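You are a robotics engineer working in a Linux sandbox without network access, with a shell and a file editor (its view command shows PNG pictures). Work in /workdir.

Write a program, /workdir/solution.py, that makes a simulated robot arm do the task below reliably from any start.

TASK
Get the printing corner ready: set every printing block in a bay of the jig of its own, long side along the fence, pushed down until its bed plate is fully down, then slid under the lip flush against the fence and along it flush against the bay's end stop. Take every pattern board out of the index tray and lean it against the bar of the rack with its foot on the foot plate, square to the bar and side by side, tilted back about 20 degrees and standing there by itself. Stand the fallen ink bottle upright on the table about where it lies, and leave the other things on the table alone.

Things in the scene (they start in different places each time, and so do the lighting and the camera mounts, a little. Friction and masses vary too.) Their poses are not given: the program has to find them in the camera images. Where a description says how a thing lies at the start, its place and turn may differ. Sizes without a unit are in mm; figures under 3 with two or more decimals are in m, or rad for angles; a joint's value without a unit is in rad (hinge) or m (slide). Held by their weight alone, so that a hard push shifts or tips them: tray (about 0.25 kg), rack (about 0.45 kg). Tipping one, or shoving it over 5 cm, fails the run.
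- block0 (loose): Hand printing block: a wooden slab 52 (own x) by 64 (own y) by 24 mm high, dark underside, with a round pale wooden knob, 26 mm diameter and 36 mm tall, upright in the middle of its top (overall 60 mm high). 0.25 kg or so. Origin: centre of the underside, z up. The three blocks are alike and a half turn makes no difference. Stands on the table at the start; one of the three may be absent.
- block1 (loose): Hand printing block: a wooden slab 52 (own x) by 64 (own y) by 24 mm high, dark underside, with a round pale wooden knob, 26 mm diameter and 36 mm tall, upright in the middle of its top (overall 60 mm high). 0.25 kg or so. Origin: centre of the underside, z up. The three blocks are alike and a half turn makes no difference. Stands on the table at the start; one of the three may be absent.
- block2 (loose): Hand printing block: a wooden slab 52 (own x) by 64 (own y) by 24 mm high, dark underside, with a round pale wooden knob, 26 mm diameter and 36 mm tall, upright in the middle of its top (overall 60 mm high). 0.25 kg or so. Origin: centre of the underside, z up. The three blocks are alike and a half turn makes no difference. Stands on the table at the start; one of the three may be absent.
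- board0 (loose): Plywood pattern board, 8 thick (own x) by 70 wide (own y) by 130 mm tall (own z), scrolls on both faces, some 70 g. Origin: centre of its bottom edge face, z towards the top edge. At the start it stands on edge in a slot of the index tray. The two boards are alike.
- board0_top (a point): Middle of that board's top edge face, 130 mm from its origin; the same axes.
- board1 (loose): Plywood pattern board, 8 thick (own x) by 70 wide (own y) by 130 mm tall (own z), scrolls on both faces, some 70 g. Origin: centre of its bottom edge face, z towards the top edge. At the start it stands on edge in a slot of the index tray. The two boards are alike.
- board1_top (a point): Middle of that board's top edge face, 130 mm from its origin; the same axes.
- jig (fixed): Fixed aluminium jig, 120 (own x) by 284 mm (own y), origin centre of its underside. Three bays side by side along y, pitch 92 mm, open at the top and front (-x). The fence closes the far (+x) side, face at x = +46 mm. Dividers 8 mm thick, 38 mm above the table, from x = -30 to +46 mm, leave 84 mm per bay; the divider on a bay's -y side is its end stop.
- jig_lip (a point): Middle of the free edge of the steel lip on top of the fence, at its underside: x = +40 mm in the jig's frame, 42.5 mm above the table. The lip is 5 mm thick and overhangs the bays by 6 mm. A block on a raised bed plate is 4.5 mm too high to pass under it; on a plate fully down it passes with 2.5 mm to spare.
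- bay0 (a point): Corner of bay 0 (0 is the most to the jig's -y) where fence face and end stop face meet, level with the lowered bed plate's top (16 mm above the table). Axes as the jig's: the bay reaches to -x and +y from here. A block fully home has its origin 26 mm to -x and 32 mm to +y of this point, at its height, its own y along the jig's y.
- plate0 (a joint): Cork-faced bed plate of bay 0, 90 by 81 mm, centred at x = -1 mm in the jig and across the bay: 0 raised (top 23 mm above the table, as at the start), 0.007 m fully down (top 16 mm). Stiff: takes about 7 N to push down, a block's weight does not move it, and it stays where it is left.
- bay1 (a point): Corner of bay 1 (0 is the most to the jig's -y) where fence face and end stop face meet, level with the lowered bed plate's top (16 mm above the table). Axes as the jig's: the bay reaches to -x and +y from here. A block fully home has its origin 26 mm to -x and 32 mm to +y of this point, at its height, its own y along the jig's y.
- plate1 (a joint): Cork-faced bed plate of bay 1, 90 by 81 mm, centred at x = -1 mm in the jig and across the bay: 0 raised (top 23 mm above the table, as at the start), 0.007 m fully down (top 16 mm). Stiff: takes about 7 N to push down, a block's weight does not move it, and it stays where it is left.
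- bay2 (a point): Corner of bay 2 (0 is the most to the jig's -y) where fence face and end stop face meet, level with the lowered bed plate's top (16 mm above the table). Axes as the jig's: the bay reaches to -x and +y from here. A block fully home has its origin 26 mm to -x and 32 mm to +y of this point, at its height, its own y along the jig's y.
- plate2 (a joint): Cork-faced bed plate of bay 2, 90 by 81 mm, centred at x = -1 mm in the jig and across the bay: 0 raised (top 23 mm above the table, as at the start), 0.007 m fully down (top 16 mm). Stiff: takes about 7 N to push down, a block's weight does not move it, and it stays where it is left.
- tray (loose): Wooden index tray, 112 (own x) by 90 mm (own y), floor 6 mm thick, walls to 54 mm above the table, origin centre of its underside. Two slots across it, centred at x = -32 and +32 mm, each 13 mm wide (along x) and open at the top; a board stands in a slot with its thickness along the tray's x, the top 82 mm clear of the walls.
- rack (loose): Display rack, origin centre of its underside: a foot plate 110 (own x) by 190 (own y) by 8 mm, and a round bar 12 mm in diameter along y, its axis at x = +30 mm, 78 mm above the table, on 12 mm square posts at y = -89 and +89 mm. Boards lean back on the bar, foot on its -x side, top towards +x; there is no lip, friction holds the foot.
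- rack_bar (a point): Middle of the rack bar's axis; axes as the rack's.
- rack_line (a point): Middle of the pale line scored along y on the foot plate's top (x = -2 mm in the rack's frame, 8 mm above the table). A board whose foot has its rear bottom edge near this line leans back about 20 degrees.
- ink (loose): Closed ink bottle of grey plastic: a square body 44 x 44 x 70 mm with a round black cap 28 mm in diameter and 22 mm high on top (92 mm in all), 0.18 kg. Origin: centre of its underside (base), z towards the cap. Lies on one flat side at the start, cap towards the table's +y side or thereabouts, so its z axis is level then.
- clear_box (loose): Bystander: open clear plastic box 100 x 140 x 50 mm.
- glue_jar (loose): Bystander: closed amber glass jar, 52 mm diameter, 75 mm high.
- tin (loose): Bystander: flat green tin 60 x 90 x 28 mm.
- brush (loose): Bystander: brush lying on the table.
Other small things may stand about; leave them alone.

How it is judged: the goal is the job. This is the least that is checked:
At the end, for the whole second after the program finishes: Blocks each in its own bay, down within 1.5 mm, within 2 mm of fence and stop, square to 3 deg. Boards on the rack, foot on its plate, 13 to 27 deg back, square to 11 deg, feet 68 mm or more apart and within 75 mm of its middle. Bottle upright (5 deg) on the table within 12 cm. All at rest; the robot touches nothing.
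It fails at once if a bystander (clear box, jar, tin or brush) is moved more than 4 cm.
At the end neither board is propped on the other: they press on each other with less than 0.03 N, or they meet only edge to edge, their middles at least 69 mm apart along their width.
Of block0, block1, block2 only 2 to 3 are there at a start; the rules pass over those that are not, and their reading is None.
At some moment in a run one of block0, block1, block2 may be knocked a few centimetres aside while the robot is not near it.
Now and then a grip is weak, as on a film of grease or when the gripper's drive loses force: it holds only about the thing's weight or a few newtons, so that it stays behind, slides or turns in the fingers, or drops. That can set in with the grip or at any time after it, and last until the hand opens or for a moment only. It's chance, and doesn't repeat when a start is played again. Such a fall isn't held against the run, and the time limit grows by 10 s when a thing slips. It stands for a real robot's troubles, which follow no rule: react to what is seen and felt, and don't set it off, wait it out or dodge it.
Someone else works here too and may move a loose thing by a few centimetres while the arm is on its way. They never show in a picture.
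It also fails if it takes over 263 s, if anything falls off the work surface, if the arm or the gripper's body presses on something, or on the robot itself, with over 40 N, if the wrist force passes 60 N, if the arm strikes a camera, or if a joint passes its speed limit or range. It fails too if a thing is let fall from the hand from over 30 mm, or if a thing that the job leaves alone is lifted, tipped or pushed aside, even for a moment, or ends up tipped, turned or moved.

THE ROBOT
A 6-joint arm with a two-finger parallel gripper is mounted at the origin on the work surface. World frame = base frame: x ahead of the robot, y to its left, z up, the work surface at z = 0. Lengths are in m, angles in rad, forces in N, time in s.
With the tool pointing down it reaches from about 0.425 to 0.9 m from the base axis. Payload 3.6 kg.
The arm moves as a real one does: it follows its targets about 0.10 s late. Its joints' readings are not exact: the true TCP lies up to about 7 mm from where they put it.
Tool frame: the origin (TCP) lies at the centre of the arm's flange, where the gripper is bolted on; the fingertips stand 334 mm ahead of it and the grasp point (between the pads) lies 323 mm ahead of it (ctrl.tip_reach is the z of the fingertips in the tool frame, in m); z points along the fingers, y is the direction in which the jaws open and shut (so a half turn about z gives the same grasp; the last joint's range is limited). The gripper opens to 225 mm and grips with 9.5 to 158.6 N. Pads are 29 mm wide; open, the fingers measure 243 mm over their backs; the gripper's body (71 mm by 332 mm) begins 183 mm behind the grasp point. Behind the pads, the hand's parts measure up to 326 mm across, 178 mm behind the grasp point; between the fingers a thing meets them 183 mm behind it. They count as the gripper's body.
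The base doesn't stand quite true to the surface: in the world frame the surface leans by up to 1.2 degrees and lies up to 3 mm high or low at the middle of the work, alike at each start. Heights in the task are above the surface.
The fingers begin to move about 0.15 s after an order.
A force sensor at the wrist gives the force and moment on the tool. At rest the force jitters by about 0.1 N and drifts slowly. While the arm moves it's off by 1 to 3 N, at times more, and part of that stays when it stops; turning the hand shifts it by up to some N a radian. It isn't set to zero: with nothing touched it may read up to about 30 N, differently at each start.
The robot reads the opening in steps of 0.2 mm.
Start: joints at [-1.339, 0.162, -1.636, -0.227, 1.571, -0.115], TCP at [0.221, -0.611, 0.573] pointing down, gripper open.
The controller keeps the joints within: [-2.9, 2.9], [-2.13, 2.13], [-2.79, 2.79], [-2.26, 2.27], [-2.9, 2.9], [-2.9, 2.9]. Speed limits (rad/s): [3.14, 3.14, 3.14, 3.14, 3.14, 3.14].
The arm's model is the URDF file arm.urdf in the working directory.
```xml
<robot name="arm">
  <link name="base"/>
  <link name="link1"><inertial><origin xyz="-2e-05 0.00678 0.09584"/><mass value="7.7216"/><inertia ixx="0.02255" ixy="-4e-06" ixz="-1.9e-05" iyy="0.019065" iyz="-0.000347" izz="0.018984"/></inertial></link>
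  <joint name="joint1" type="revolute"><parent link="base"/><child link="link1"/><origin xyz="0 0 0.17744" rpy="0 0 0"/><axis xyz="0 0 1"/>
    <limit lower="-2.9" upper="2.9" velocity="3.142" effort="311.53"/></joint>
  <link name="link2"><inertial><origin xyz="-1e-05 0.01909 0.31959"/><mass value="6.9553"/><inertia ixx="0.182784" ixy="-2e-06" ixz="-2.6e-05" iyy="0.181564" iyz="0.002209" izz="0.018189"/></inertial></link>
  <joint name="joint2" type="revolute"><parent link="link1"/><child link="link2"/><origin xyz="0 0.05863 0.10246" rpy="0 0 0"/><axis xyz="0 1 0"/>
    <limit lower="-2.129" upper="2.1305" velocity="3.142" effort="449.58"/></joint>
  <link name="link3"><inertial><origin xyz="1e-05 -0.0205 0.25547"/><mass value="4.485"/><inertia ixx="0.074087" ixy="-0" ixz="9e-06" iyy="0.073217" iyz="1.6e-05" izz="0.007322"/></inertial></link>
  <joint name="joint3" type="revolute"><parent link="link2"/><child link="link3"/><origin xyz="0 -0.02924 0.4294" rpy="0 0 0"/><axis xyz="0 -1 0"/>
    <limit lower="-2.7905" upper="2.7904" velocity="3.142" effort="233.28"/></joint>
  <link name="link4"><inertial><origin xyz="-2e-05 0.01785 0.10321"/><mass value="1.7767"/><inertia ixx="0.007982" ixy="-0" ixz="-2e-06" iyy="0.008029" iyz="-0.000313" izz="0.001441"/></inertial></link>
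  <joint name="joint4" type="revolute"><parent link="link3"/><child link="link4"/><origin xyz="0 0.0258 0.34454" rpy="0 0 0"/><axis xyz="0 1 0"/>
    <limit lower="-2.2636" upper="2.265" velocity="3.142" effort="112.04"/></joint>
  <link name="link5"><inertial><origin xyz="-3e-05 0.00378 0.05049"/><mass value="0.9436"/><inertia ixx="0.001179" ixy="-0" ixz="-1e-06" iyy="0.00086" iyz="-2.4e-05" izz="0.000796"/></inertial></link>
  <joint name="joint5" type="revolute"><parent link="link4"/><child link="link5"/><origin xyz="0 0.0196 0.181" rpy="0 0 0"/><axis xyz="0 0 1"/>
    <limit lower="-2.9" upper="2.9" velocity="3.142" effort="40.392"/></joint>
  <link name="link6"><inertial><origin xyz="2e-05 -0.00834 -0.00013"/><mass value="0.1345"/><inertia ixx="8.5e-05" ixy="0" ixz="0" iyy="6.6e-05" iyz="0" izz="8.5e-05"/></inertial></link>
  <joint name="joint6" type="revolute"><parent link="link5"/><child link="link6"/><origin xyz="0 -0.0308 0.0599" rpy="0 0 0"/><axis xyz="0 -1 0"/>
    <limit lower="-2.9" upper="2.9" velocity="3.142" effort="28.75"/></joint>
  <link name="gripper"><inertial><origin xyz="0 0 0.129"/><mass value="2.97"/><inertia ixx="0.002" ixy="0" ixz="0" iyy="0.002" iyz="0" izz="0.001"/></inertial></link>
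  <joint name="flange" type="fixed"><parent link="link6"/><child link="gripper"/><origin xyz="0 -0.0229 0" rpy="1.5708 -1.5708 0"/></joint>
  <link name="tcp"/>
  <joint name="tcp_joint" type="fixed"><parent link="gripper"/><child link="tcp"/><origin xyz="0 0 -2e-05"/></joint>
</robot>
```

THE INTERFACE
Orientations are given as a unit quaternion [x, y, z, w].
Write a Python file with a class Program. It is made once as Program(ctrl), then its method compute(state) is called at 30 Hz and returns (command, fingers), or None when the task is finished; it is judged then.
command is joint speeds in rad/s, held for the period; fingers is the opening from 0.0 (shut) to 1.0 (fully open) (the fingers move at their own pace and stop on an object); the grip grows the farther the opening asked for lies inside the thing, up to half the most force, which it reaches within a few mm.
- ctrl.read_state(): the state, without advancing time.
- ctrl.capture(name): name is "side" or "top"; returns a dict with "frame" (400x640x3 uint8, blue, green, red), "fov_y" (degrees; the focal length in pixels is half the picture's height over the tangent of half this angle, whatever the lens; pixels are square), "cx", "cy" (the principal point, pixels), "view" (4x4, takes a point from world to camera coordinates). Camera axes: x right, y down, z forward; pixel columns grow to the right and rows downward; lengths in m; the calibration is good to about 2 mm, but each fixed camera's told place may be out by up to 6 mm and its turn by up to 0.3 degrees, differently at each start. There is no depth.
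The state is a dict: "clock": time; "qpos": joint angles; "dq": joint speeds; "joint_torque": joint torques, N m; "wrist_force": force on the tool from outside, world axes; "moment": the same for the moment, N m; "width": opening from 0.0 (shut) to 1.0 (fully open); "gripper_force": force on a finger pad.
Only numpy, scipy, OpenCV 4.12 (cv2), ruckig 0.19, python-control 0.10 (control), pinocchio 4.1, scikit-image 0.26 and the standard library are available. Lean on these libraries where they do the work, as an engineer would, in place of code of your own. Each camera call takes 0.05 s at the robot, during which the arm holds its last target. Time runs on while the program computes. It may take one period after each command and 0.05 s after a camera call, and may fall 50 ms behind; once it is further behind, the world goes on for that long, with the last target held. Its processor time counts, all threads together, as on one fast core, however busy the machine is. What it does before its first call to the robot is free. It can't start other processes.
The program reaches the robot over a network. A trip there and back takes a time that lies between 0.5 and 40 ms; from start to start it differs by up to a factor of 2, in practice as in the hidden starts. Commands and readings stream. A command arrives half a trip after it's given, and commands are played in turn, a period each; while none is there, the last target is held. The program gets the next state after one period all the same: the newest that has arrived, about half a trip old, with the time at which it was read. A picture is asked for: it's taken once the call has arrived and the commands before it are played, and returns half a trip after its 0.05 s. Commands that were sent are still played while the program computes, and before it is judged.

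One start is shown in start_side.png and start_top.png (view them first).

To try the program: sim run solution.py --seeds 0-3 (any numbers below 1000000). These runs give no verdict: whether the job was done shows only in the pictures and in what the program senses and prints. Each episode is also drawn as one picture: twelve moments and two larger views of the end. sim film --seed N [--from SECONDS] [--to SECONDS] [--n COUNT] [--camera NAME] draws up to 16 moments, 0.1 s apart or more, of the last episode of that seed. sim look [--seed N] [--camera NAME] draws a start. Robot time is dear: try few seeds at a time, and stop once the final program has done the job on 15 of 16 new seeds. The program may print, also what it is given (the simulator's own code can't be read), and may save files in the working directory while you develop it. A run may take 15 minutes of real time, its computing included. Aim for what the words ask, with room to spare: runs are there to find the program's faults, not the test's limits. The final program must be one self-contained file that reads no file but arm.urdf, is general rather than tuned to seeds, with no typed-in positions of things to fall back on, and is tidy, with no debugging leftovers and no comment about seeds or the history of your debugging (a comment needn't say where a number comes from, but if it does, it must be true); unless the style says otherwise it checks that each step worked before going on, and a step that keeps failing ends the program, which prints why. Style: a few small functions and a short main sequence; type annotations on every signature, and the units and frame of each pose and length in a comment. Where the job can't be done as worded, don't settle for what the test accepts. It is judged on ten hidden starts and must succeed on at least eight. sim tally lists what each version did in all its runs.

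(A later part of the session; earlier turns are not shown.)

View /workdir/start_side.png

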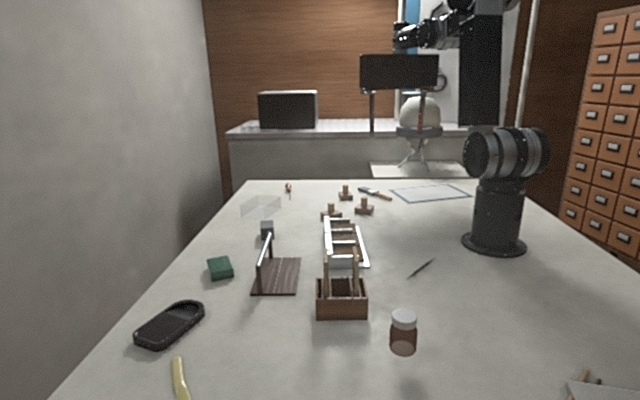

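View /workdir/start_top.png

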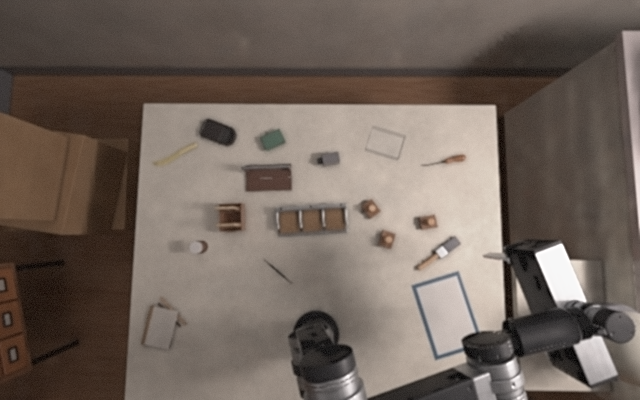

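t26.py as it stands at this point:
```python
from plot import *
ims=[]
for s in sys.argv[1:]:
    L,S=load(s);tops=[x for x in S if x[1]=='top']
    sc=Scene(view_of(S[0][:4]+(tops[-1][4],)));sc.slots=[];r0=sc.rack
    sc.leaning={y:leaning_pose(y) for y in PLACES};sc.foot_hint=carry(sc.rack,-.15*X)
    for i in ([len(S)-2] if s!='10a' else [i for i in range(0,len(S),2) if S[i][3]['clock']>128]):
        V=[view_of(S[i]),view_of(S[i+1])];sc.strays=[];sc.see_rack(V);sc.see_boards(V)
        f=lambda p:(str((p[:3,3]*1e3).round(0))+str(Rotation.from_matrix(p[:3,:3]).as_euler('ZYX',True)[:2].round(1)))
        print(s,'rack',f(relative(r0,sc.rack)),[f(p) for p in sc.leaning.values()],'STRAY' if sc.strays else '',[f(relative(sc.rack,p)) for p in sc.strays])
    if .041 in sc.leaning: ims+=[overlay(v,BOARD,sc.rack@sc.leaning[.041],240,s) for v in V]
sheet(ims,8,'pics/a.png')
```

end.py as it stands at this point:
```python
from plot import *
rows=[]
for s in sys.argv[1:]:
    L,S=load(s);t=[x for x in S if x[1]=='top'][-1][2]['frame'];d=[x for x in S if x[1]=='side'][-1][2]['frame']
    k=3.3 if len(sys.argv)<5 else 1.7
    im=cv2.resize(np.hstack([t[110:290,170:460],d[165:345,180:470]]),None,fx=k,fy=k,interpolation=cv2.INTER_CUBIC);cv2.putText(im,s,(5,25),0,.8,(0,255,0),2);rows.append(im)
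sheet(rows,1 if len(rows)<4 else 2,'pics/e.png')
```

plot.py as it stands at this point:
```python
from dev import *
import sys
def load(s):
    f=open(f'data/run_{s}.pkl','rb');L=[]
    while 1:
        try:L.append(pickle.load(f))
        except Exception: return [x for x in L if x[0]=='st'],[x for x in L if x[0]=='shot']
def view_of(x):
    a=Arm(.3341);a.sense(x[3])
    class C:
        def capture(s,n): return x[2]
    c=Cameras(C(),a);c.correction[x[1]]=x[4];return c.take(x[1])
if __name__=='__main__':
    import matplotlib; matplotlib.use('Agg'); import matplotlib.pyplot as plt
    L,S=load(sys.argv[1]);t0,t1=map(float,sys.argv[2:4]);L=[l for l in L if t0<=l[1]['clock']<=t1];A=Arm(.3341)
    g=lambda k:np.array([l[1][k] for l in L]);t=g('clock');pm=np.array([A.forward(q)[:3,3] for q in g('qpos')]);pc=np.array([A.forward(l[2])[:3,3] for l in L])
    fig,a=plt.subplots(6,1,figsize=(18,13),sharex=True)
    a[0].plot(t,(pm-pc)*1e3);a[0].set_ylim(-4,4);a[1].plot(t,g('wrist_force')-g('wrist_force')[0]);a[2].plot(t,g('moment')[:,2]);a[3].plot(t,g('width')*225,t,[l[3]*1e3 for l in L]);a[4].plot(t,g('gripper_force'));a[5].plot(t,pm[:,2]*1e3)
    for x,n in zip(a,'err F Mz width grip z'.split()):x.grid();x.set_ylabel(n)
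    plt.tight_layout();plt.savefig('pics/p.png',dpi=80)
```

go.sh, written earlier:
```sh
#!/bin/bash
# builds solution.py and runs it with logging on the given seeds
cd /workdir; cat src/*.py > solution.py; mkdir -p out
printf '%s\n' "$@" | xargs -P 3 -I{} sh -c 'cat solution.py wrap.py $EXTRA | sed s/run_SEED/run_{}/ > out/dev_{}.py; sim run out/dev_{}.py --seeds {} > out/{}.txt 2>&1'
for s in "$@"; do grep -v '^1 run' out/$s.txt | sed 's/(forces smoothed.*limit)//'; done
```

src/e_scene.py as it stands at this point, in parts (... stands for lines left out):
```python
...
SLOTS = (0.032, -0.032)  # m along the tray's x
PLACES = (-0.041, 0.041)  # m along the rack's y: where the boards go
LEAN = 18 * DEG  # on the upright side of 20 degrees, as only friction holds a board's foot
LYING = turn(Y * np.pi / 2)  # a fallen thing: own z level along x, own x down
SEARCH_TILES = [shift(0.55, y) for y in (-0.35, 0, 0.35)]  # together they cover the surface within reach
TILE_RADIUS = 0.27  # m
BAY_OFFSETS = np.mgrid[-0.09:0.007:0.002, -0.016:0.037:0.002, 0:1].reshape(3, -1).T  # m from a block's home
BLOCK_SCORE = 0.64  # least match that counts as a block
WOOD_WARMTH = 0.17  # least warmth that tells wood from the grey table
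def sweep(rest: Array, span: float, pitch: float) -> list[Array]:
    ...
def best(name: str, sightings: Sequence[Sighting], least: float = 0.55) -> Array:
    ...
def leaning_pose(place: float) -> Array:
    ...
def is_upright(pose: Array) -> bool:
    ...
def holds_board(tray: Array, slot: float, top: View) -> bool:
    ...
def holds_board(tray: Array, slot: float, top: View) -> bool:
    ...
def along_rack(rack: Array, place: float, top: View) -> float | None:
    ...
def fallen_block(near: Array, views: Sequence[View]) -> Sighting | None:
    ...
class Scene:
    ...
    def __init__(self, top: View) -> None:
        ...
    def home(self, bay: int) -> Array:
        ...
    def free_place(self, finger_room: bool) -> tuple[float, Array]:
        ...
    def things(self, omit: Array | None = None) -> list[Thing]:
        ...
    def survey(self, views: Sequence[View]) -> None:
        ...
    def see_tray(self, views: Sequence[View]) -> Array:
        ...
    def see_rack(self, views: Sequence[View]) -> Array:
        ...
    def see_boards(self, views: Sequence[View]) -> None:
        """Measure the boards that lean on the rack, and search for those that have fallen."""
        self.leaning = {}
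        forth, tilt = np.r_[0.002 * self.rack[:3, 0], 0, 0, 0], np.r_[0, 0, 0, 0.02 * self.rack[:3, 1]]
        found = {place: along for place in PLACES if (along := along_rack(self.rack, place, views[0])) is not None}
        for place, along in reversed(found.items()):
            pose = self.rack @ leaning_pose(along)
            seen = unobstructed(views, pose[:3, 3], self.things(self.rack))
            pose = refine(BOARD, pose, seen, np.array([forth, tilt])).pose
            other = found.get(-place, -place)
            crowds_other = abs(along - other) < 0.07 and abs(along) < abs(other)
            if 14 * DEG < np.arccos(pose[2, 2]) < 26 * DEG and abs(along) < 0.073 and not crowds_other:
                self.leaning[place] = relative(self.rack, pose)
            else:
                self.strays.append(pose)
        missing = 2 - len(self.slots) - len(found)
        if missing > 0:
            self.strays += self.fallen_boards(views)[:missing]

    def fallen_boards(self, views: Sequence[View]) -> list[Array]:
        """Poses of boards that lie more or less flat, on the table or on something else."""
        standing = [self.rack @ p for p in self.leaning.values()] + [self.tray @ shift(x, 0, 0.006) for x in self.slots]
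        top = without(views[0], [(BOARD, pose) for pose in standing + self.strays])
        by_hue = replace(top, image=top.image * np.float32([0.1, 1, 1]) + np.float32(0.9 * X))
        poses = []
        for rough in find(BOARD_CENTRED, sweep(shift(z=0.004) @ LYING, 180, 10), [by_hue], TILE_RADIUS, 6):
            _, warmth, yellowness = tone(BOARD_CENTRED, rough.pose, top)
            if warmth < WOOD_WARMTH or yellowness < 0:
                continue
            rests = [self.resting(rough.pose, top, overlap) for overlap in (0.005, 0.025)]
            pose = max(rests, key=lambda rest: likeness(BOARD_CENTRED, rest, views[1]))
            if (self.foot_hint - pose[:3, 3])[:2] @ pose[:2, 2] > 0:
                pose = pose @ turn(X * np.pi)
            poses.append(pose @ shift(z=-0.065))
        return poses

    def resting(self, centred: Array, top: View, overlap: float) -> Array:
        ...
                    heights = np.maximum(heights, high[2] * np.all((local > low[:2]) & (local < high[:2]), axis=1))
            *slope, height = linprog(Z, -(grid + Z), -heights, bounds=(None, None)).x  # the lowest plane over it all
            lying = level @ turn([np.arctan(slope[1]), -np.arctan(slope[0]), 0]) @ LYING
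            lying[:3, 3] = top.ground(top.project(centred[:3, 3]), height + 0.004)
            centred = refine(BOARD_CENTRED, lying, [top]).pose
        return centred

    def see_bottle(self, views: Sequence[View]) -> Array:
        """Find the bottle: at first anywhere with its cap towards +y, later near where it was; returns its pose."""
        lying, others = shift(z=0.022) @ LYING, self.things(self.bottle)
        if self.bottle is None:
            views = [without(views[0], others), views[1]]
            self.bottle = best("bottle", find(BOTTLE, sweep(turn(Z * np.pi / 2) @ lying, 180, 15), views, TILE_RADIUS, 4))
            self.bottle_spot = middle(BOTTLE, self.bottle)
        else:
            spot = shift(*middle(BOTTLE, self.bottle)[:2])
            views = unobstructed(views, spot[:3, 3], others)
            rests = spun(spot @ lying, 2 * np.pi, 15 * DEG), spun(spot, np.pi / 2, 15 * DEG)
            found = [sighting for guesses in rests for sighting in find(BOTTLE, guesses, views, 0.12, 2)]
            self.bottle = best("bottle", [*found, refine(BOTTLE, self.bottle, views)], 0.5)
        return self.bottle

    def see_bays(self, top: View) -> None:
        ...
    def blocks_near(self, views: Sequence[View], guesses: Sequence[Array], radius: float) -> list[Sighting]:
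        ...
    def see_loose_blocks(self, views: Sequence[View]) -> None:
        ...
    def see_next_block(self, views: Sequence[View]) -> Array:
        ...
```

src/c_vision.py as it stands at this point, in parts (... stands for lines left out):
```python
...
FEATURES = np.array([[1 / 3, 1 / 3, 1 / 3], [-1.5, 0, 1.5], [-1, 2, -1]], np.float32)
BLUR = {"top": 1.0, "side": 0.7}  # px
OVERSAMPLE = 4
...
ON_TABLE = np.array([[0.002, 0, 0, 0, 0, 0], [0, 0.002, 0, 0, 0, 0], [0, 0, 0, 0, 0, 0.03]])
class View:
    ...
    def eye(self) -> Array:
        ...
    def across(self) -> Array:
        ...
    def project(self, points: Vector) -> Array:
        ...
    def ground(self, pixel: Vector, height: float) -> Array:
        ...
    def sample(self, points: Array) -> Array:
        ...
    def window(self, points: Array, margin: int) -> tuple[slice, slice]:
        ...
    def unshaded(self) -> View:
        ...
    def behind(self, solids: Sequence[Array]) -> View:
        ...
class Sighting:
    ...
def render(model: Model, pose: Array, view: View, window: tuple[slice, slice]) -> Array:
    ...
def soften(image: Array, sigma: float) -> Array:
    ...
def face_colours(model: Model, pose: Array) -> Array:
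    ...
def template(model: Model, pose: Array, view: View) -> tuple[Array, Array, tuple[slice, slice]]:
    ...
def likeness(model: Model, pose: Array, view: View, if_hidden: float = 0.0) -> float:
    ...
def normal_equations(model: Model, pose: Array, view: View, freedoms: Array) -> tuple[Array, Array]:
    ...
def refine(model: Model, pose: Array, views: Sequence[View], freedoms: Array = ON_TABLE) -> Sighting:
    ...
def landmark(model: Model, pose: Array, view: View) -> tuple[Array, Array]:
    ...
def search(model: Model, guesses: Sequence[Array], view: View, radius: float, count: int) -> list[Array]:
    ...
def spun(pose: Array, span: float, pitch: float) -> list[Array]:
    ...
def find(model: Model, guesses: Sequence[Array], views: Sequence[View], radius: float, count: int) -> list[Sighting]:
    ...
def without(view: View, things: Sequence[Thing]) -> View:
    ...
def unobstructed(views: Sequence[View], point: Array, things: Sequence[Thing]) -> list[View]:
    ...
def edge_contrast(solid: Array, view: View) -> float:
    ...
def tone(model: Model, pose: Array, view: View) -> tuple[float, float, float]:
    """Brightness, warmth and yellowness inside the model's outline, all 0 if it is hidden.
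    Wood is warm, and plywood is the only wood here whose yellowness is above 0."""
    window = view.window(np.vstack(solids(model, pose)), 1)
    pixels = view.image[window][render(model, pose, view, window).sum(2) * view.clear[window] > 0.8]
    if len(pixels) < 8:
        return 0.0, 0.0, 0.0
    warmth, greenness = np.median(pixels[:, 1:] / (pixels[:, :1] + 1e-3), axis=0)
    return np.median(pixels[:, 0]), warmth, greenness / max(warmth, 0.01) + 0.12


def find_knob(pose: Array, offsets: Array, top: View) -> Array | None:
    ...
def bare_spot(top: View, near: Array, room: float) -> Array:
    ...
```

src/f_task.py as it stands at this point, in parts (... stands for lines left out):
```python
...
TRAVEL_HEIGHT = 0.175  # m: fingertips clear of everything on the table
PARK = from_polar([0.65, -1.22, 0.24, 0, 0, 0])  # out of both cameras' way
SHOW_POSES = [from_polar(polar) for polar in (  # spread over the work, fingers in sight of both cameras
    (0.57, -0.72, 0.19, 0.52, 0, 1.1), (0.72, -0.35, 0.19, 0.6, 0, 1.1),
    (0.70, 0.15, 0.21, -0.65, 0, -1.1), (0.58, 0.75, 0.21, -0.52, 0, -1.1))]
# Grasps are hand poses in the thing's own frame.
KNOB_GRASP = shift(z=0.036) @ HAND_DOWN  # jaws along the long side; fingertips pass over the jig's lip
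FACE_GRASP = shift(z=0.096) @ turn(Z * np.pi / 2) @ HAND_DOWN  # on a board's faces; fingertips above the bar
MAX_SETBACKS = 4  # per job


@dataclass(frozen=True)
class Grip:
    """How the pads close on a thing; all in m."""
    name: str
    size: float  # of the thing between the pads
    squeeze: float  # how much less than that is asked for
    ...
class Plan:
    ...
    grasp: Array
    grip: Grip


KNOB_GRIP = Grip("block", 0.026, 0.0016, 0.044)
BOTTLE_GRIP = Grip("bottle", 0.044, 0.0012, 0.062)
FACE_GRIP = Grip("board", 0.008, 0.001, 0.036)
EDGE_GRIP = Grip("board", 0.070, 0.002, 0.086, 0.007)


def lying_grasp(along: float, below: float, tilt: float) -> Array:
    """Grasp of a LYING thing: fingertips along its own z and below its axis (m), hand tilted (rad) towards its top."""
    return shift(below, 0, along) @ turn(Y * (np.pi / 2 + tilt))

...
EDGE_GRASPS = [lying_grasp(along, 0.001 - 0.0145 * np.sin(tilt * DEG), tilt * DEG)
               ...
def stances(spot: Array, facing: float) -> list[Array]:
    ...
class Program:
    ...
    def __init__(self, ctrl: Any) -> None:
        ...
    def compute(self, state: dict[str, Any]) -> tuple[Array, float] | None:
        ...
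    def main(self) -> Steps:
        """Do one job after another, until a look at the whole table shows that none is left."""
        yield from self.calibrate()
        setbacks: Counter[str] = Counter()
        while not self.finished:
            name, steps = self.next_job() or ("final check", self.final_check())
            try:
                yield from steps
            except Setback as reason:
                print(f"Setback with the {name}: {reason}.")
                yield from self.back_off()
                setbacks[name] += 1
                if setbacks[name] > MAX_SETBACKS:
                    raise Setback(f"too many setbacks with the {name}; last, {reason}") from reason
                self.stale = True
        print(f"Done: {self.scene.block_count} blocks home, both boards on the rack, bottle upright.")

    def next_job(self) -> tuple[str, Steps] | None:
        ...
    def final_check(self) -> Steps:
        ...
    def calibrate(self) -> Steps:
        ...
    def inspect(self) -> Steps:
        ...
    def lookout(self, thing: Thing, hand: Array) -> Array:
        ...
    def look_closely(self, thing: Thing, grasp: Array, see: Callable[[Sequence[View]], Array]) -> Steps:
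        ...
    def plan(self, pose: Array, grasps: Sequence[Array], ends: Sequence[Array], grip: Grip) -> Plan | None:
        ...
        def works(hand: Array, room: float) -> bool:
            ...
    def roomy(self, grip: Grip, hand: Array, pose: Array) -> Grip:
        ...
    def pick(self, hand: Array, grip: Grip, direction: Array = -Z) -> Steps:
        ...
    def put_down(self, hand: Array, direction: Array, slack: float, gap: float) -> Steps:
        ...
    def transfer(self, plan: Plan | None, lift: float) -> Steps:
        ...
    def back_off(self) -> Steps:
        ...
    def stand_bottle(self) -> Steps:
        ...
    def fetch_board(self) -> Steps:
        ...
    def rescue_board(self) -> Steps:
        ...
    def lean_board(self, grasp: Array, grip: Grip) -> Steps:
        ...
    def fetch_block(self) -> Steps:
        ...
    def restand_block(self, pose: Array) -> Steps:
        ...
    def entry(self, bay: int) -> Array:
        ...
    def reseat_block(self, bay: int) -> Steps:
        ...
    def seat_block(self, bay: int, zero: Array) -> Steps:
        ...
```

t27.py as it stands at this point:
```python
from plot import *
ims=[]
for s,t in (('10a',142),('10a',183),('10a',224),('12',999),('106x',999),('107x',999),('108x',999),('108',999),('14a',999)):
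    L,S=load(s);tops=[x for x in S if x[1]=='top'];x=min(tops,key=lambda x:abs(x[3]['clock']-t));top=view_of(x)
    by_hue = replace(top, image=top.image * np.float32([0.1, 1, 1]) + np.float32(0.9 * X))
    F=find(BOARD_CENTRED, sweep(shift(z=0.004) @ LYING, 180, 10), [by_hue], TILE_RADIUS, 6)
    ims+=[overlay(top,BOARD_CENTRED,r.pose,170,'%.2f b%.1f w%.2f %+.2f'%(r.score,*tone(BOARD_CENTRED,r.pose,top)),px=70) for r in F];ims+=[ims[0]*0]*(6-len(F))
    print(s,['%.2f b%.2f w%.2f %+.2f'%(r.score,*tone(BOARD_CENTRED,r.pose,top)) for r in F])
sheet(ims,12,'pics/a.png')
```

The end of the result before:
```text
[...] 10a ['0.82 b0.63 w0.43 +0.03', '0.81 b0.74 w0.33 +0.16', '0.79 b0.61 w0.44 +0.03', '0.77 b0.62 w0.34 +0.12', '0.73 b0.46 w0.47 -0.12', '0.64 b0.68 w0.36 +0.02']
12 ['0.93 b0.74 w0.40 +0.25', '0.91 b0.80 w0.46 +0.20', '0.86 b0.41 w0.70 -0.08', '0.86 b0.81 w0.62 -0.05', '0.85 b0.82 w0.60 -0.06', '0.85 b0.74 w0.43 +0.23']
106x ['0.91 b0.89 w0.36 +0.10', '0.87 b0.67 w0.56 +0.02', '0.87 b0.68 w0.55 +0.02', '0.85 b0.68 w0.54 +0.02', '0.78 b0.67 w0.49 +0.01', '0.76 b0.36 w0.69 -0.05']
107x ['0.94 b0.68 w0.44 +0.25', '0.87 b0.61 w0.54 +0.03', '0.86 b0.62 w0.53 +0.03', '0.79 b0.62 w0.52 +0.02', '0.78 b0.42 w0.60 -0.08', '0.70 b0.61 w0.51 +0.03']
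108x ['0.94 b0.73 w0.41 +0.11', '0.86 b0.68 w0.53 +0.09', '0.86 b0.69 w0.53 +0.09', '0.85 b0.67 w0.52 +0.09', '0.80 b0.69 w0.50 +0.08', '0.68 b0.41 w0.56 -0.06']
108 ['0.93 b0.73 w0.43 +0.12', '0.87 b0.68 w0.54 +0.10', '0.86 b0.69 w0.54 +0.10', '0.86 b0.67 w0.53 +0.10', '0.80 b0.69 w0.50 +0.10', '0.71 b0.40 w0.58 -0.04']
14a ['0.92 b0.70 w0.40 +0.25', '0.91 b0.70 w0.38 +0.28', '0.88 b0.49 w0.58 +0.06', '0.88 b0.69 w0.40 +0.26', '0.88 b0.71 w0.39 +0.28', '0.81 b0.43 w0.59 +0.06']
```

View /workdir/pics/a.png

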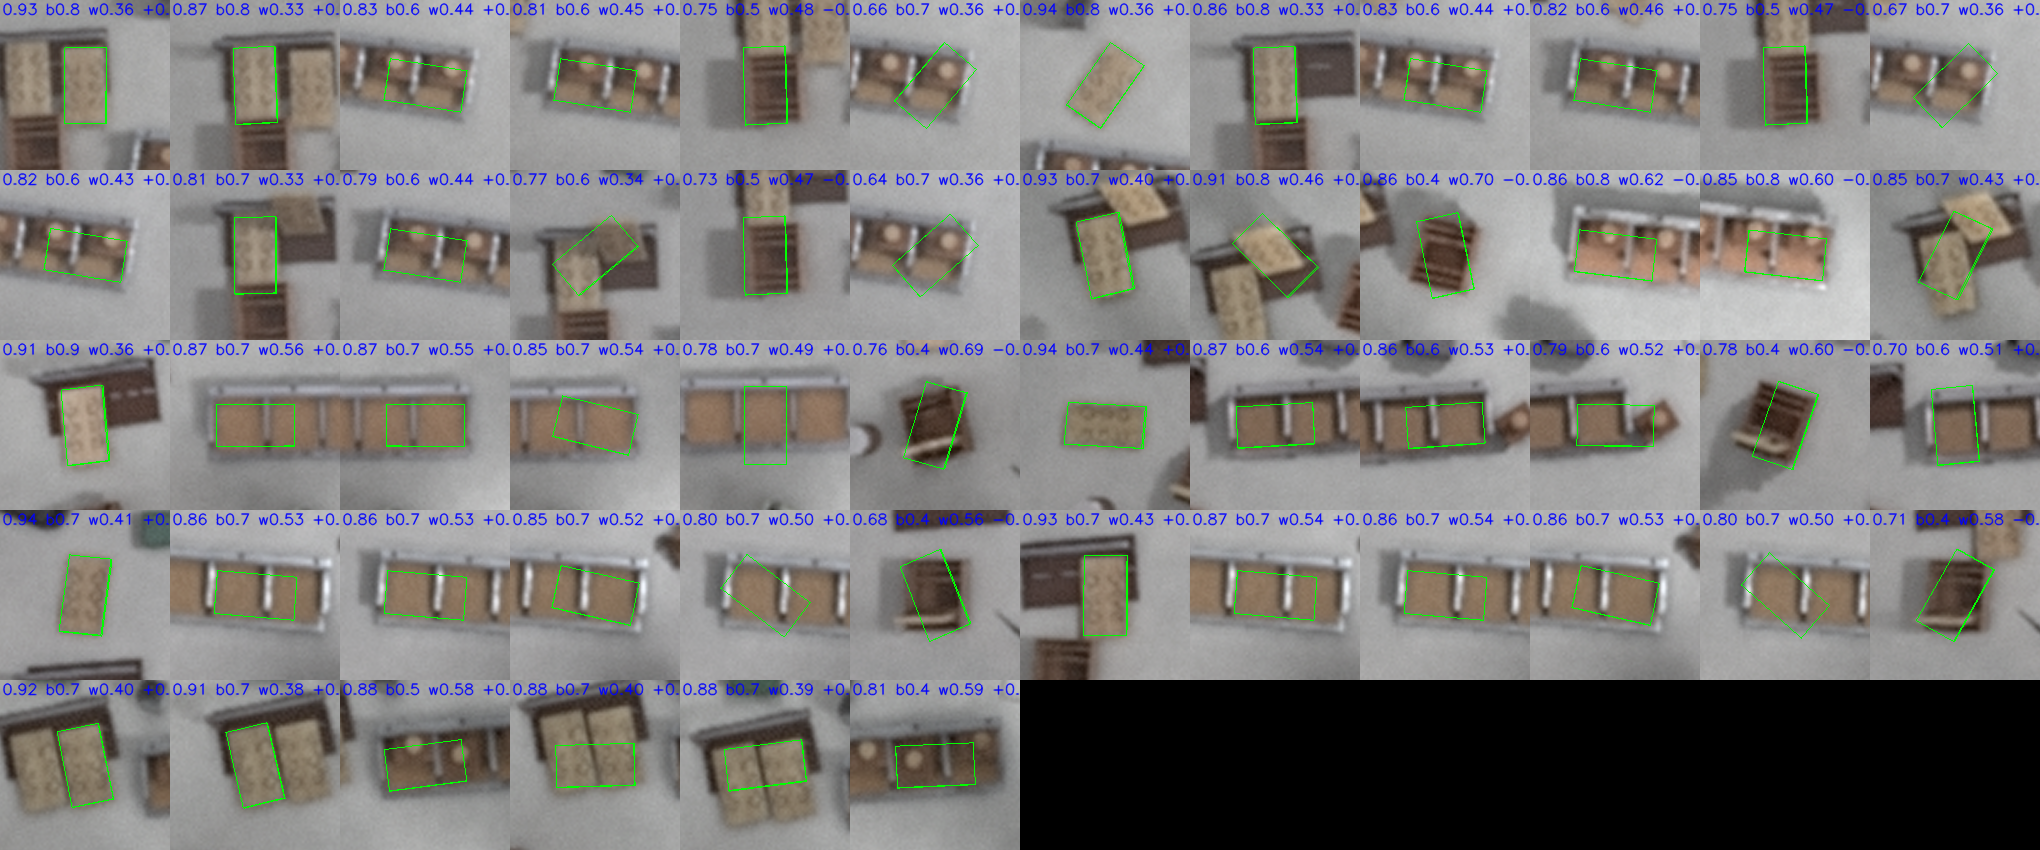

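```bash
cd /workdir && python - <<'E'
p='src/e_scene.py'; s=open(p).read()
a=s.index('    def fallen_boards'); b=s.index('    def see_bottle')
s=s[:a]+'''    def fallen_boards(self, top: View, count: int) -> list[Array]:
        """Poses of up to count boards that lie more or less flat, on the table or on something else."""
        standing = [self.rack @ p for p in self.leaning.values()] + [self.tray @ shift(x, 0, 0.006) for x in self.slots]
        top = without(top, [(BOARD, pose) for pose in standing + self.strays])
        by_hue = replace(top, image=top.image * np.float32([0.1, 1, 1]) + np.float32(0.9 * X))
        found = find(BOARD_CENTRED, sweep(shift(z=0.004) @ LYING, 180, 10), [by_hue], TILE_RADIUS, 6)
        poses = []
        for sighting in sorted(found, key=lambda s: -s.score - tone(BOARD_CENTRED, s.pose, top)[2])[:count]:
            pose = self.resting(sighting.pose, top)
            if (self.foot_hint - pose[:3, 3])[:2] @ pose[:2, 2] > 0:
                pose = pose @ turn(X * np.pi)
            poses.append(pose @ shift(z=-0.065))
        return [pose for pose in poses if tone(BOARD, pose, top)[2] > 0.05]

    def resting(self, centred: Array, top: View) -> Array:
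        """A flat board's centred pose, raised along the line of sight and tipped to rest on what is well under it."""
        level = shift(*centred[:2, 3]) @ turn(Z * heading(centred[:3, 2]))
        grid = np.mgrid[-0.05:0.05:11j, -0.02:0.02:5j, 0:1].reshape(3, -1).T
        heights = np.zeros(len(grid))
        for model, pose in ((JIG, self.jig), (RACK[:1], self.rack), (TRAY, self.tray)):
            local = carry(relative(pose, level), grid)[:, :2]
            for part in model:
                low, high = part.corners.min(0), part.corners.max(0)
                heights = np.maximum(heights, high[2] * np.all((local > low[:2]) & (local < high[:2]), axis=1))
        *slope, height = linprog(Z, -(grid + Z), -heights, bounds=(None, None)).x  # the lowest plane over it all
        lying = level @ turn([np.arctan(slope[1]), -np.arctan(slope[0]), 0]) @ LYING
        lying[:3, 3] = top.ground(top.project(centred[:3, 3]), height + 0.004)
        return lying

'''+s[b:]
s=s.replace("self.fallen_boards(views)[:missing]","self.fallen_boards(views[0], missing)")
open(p,'w').write(s)
p='src/c_vision.py'; s=open(p).read()
s=s.replace("Wood is warm, and plywood is the only wood here whose yellowness is above 0.","All wood is warm; yellowness is above 0 for the boards and below 0 for the tray and the rack.")
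open(p,'w').write(s)
p='src/f_task.py'; s=open(p).read()
s=s.replace('''MAX_SETBACKS = 4  # per job
''','''MAX_SETBACKS = 4  # per job
LAST_START = 240.0  # s: a job begun later would not end within the time allowed
''')
s=s.replace('''            try:
                yield from steps
''','''            if self.arm.state["clock"] > LAST_START and self.next_job():
                raise Setback(f"no time is left for the {name}")
            try:
                yield from steps
''')
s=s.replace('Grip("board", 0.070, 0.002, 0.086, 0.007)','Grip("board", 0.070, 0.003, 0.086, 0.007)')
open(p,'w').write(s)
E
python t26.py 10a 2>/dev/null
cat > x_re.py <<'E'

# test: after the job, pretend a leaning board and a seated block were found wanting
_fc = _P.final_check
def _f(self):
    n = self.n = getattr(self, 'n', 0) + 1
    sc = self.scene
    if n <= 2:
        yield from self.inspect()
        if n == 1: sc.strays.append(sc.rack @ sc.leaning.pop(PLACES[int(self.f.name[-5]) % 2]))
        sc.seated.pop(max(sc.seated)); print('TEST', n)
    else: yield from _fc(self)
_P.final_check = _f
E
EXTRA=x_re.py ./go.sh 10 15 16; python end.py 10 15 16
```

View /workdir/pics/e.png

```text
10a rack [ 2. -0. -0.][-0.1  0. ] ['[-6. 32.  9.][ 0.  19.3]', '[ -2. -50.   9.][-0.  19.7]']  []
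10a rack [ 2. -0. -0.][-0.  0.] ['[-6. 32.  9.][ 0.  19.4]', '[ -2. -50.   9.][ 0.  19.6]']  []
10a rack [ 1. -1. -0.][0.4 0. ] [] STRAY ['[-107.  -53.   12.][-2.7 90. ]', '[-96.  40.  12.][ 0.2 90. ]']
10a rack [ 1. -1. -0.][0.5 0. ] [] STRAY ['[-105.  -53.   12.][-2.8 90. ]', '[-96.  42.  12.][-1.8 90. ]']
10a rack [ 0.  0. -0.][0.4 0. ] [] STRAY ['[ -84. -215.    4.][-37.8  90. ]', '[-97.  40.  12.][-0.4 90. ]']
10a rack [ 0.  1. -0.][0.2 0. ] [] STRAY ['[-141.   37.   90.][175.9  52.5]', '[-98.  39.  12.][ 0. 90.]']
10a rack [ 0.  0. -0.][0.3 0. ] ['[ -0. -41.   9.][ 0.  18.6]'] STRAY ['[-102.   38.   62.][178.1  65.3]']
10a rack [ 0.  0. -0.][0.3 0. ] ['[  0. -42.   9.][-0.  18.7]'] STRAY ['[-104.   40.   12.][ 0.3 90. ]']
seed 10: ran (217.77 s, 5.97 s of it while the program computed)
  peaks : {'wrist_N': 35.6, 'joint_speed': 0.7}; upsets: ['block1 knocked at 15.7 s']
  printed:
    [23.6] landed [ 0.  -0.1  4.8]
    [42.8] landed [-0.1 -0.2 -1.1]
    [59.9] landed [2.  0.2 5.4]
    [83.6] corner [ 5.5 -0.4  1.1] yaw -0.7
    [104.6] corner [ 1.2 -0.7  1.1] yaw -0.9
    [126.8] corner [ 3.9 -0.9  0.4] yaw -4.0
    [130.1] survey: bottle up True | slots [] strays 0 lean [([-5.0, 35.0], [0.0, 19.1]), ([-2.0, -50.0], [-0.0, 19.6])] | loose 0 bays {0: [1.7, 0.2], 1: [0.7, -0.3], 2: [-0.0, -2.3]}
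    [130.1] TEST 1
    [147.7] landed [0.8 0.6 2. ]
    [165.7] corner [ 2.  -0.6  4.2] yaw 0.5
    [169.3] survey: bottle up True | slots [] strays 0 lean [([-5.0, 35.0], [-0.0, 19.4]), ([-2.0, -40.0], [-0.0, 19.9])] | loose 0 bays {0: [1.6, 0.2], 1: [0.8, -0.2], 2: [-0.1, -2.4]}
    [169.3] TEST 2
    [188.5] landed [0.2 0.  2.7]
    [191.6] survey: bottle up True | slots [] strays 0 lean [([-4.0, 35.0], [-0.0, 18.9]), ([-3.0, -40.0], [0.0, 20.2])] | loose 1 bays {0: [1.6, -0.2], 1: [0.8, -0.2]}
    [212.1] corner [-0.4 -0.5  0.7] yaw -1.4
    [215.7] survey: bottle up True | slots [] strays 0 lean [([-5.0, 35.0], [-0.0, 19.2]), ([-2.0, -41.0], [0.0, 19.9])] | loose 0 bays {0: [1.6, 0.0], 1: [0.7, -0.3], 2: [0.1, -2.3]}
    [215.7] Done: 3 blocks home, both boards on the rack, bottle upright.
seed 10 drawn, picture: /workdir/pics/film_78_10.png
seed 15: ran (244.35 s, 7.16 s of it while the program computed)
  peaks : {'wrist_N': 35.67, 'joint_speed': 0.69}; upsets: ['block1 knocked at 32.9 s']
  printed:
    [24.2] landed [ 0.1 -0.1  3.4]
    [41.9] landed [1.6 0.5 4.5]
    [60.4] landed [-0.2  0.1 -1.1]
    [67.7] Setback with the block: the block slipped out of the hand.
    [70.8] survey: bottle up True | slots [] strays 0 lean [([-4.0, 39.0], [-0.0, 19.4]), ([-5.0, -42.0], [0.0, 20.2])] | loose 2 bays {}
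    [90.7] corner [2.3 0.2 1.7] yaw 0.6
    [111.6] corner [1.7 0.1 1.8] yaw 1.8
    [115.3] survey: bottle up True | slots [] strays 0 lean [([-4.0, 40.0], [0.0, 19.4]), ([-5.0, -42.0], [0.0, 20.2])] | loose 0 bays {0: [-0.9, -2.1], 1: [-0.8, -5.7]}
    [115.3] TEST 1
    [133.4] landed [ 0.   0.1 -0.3]
    [151.2] corner [1.2 0.1 5.3] yaw 0.3
    [168.7] corner [0.6 0.2 4.3] yaw 0.2
    [172.6] survey: bottle up True | slots [] strays 0 lean [([-4.0, 41.0], [-0.0, 19.4]), ([-5.0, -42.0], [-0.0, 20.2])] | loose 0 bays {0: [-1.6, -2.0], 1: [-0.9, -5.4]}
    [172.6] TEST 2
    [192.0] landed [ 0.5 -0.   3.3]
    [195.0] survey: bottle up True | slots [] strays 0 lean [([-4.0, 42.0], [0.0, 19.3]), ([-5.0, -42.0], [-0.0, 20.1])] | loose 1 bays {0: [-1.7, -2.3]}
    [214.4] corner [0.2 0.3 0.7] yaw 1.0
    [218.3] survey: bottle up True | slots [] strays 0 lean [([-4.0, 42.0], [-0.0, 19.3]), ([-5.0, -43.0], [-0.0, 20.3])] | loose 0 bays {0: [-1.5, -2.0], 1: [-0.7, -5.4]}
    [218.3] Setback with the final check: a block is not as it should be.
    [220.1] survey: bottle up True | slots [] strays 0 lean [([-4.0, 42.0], [-0.0, 19.3]), ([-5.0, -43.0], [-0.0, 20.3])] | loose 0 bays {0: [-1.5, -2.0], 1: [-0.7, -5.6]}
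    [238.6] corner [0.6 0.1 4.4] yaw 0.2
    [242.5] survey: bottle up True | slots [] strays 0 lean [([-4.0, 41.0], [-0.0, 19.4]), ([-5.0, -42.0], [-0.0, 20.3])] | loose 0 bays {0: [-1.7, -2.4], 1: [-0.9, -5.6]}
    [242.5] Done: 2 blocks home, both boards on the rack, bottle upright.
seed 15 drawn, picture: /workdir/pics/film_77_15.png
seed 16: stopped at 142.06 s: the program stopped with an error, or used up its computing time (142.06 s, 3.57 s of it while the program computed)
  peaks : {'wrist_N': 36.55, 'joint_speed': 0.69}; upsets: ['block0 was moved 20 mm at 1.2 s']
  printed:
    Traceback (most recent call last):
      File "/workdir/out/dev_16.py", line 1437, in compute
        r = super().compute(st)
      File "/workdir/out/dev_16.py", line 1065, in compute
        target = next(self.steps)
      File "/workdir/out/dev_16.py", line 1085, in main
        yield from steps
      File "/workdir/out/dev_16.py", line 1465, in _f
        if n == 1: sc.strays.append(sc.rack @ sc.leaning.pop(PLACES[int(self.f.name[-5]) % 2]))
                                              ~~~~~~~~~~~~~~^^^^^^^^^^^^^^^^^^^^^^^^^^^^^^^^^^
    KeyError: -0.041
    [24.1] landed [0.  0.  2.8]
    [42.8] landed [-0.4  0.3 -1.5]
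    [61.2] landed [-0.2  0.  -1.5]
    [83.5] corner [ 3.5 -1.6  0.7] yaw -1.8
    [99.4] Setback with the block: the block slid in the fingers while the plate was pressed.
    [103.0] survey: bottle up True | slots [] strays 1 lean [([-6.0, 40.0], [-0.0, 19.0])] | loose 0 bays {0: [-11.6, 9.7], 1: [-1.1, -2.8]}
    [120.9] landed [-0.3  0.6 -0.7]
    [138.7] corner [ 2.6 -1.9  3.4] yaw -0.6
    [141.9] survey: bottle up True | slots [] strays 1 lean [([-4.0, 40.0], [0.0, 18.1])] | loose 0 bays {0: [-1.7, -2.0], 1: [-1.1, -2.7]}
seed 16 drawn, picture: /workdir/pics/film_79_16.png
```

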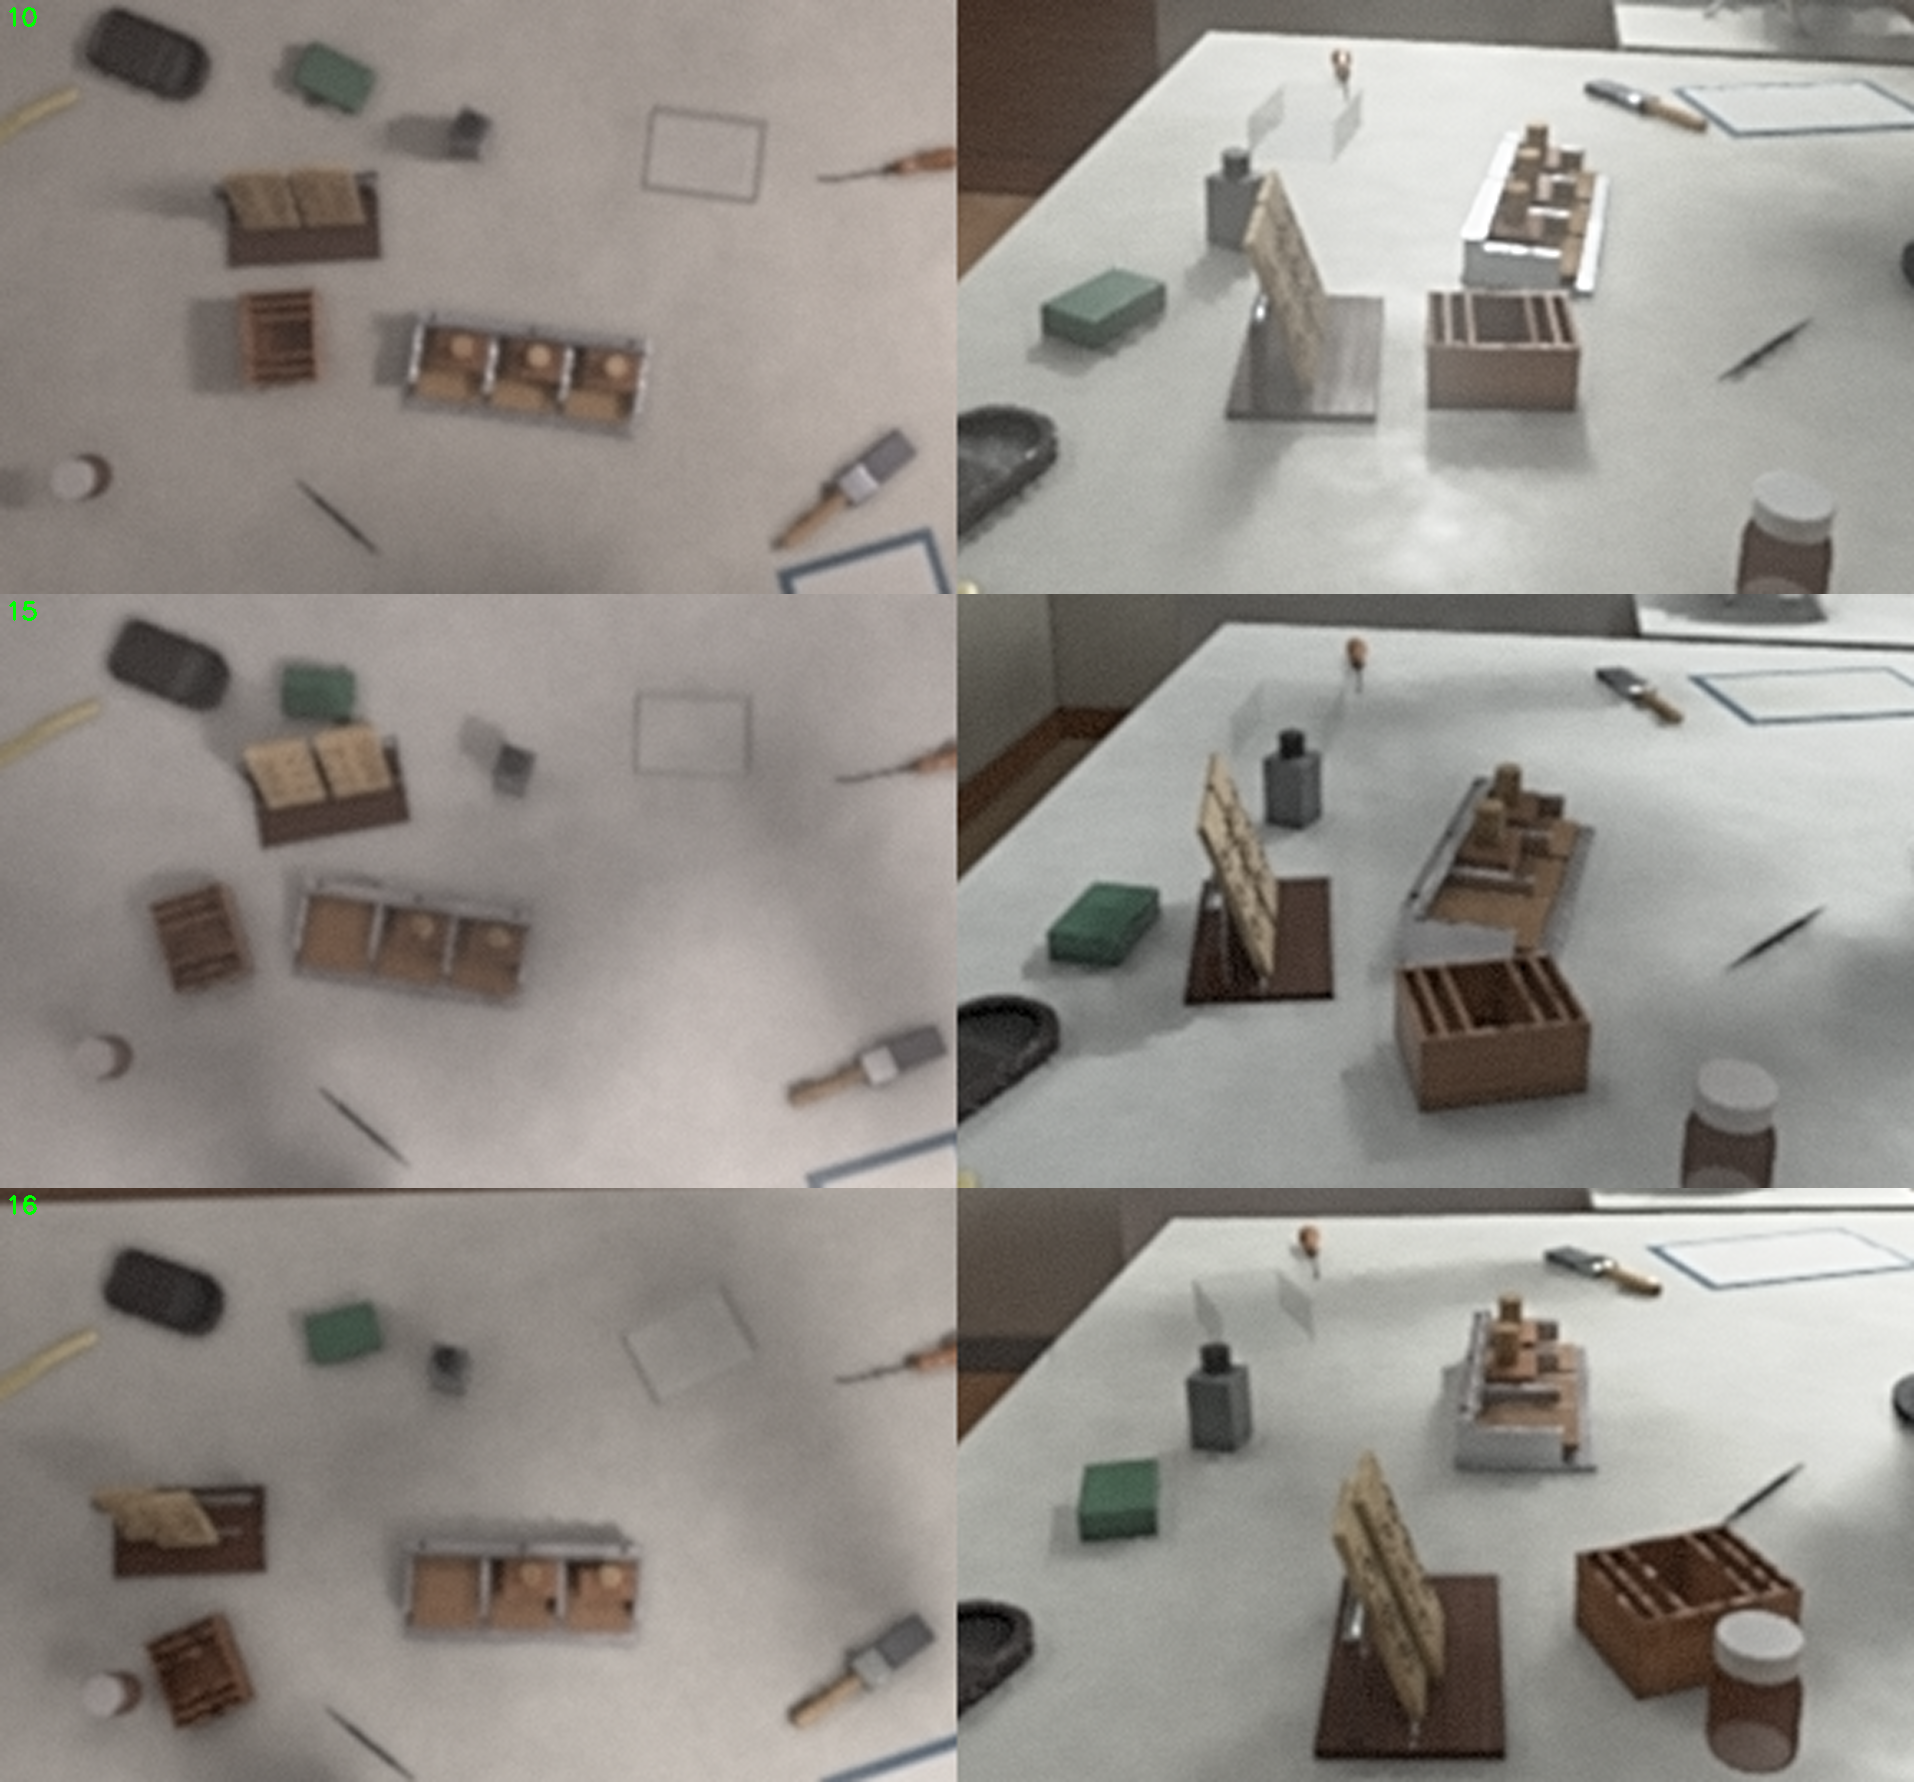

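```bash
cd /workdir && cp data/run_16.pkl data/run_16a.pkl; cp data/run_15.pkl data/run_15a.pkl; cat > t28.py <<'E'
from plot import *
ims=[]
for s,t in [(s,999) for s in '0 1 3 6 7 11 13 14 20 22 100 101 102 103 104 105 107 10 15 16a'.split()]+[('16a',102),('16a',0),('0',0),('105',0),('13',0),('10a',142),('12',999),('106',999)]:
    L,S=load(s);tops=[x for x in S if x[1]=='top'];x=min(tops,key=lambda x:abs(x[3]['clock']-t));top=view_of(x[:4]+(tops[-1][4],))
    sc=Scene(view_of(S[0][:4]+(tops[-1][4],)))
    g=np.moveaxis(np.mgrid[0:1,.13:-.13:-.001,.17:-.04:-.001][:,0],0,-1).transpose(1,0,2)
    im=top.sample(carry(sc.rack@leaning_pose(0),g))@np.float32([0,1,1.5])
    im=cv2.applyColorMap(np.uint8(np.clip(im/.4*255,0,255)),cv2.COLORMAP_TURBO)
    for y in (-41,41): cv2.rectangle(im,(130-y-35,40),(130-y+35,170),(255,255,255),1)
    cv2.putText(im,s,(2,14),0,.5,(255,255,255));ims.append(im)
sheet(ims,7,'pics/a.png')
E
python t28.py
```

View /workdir/pics/a.png

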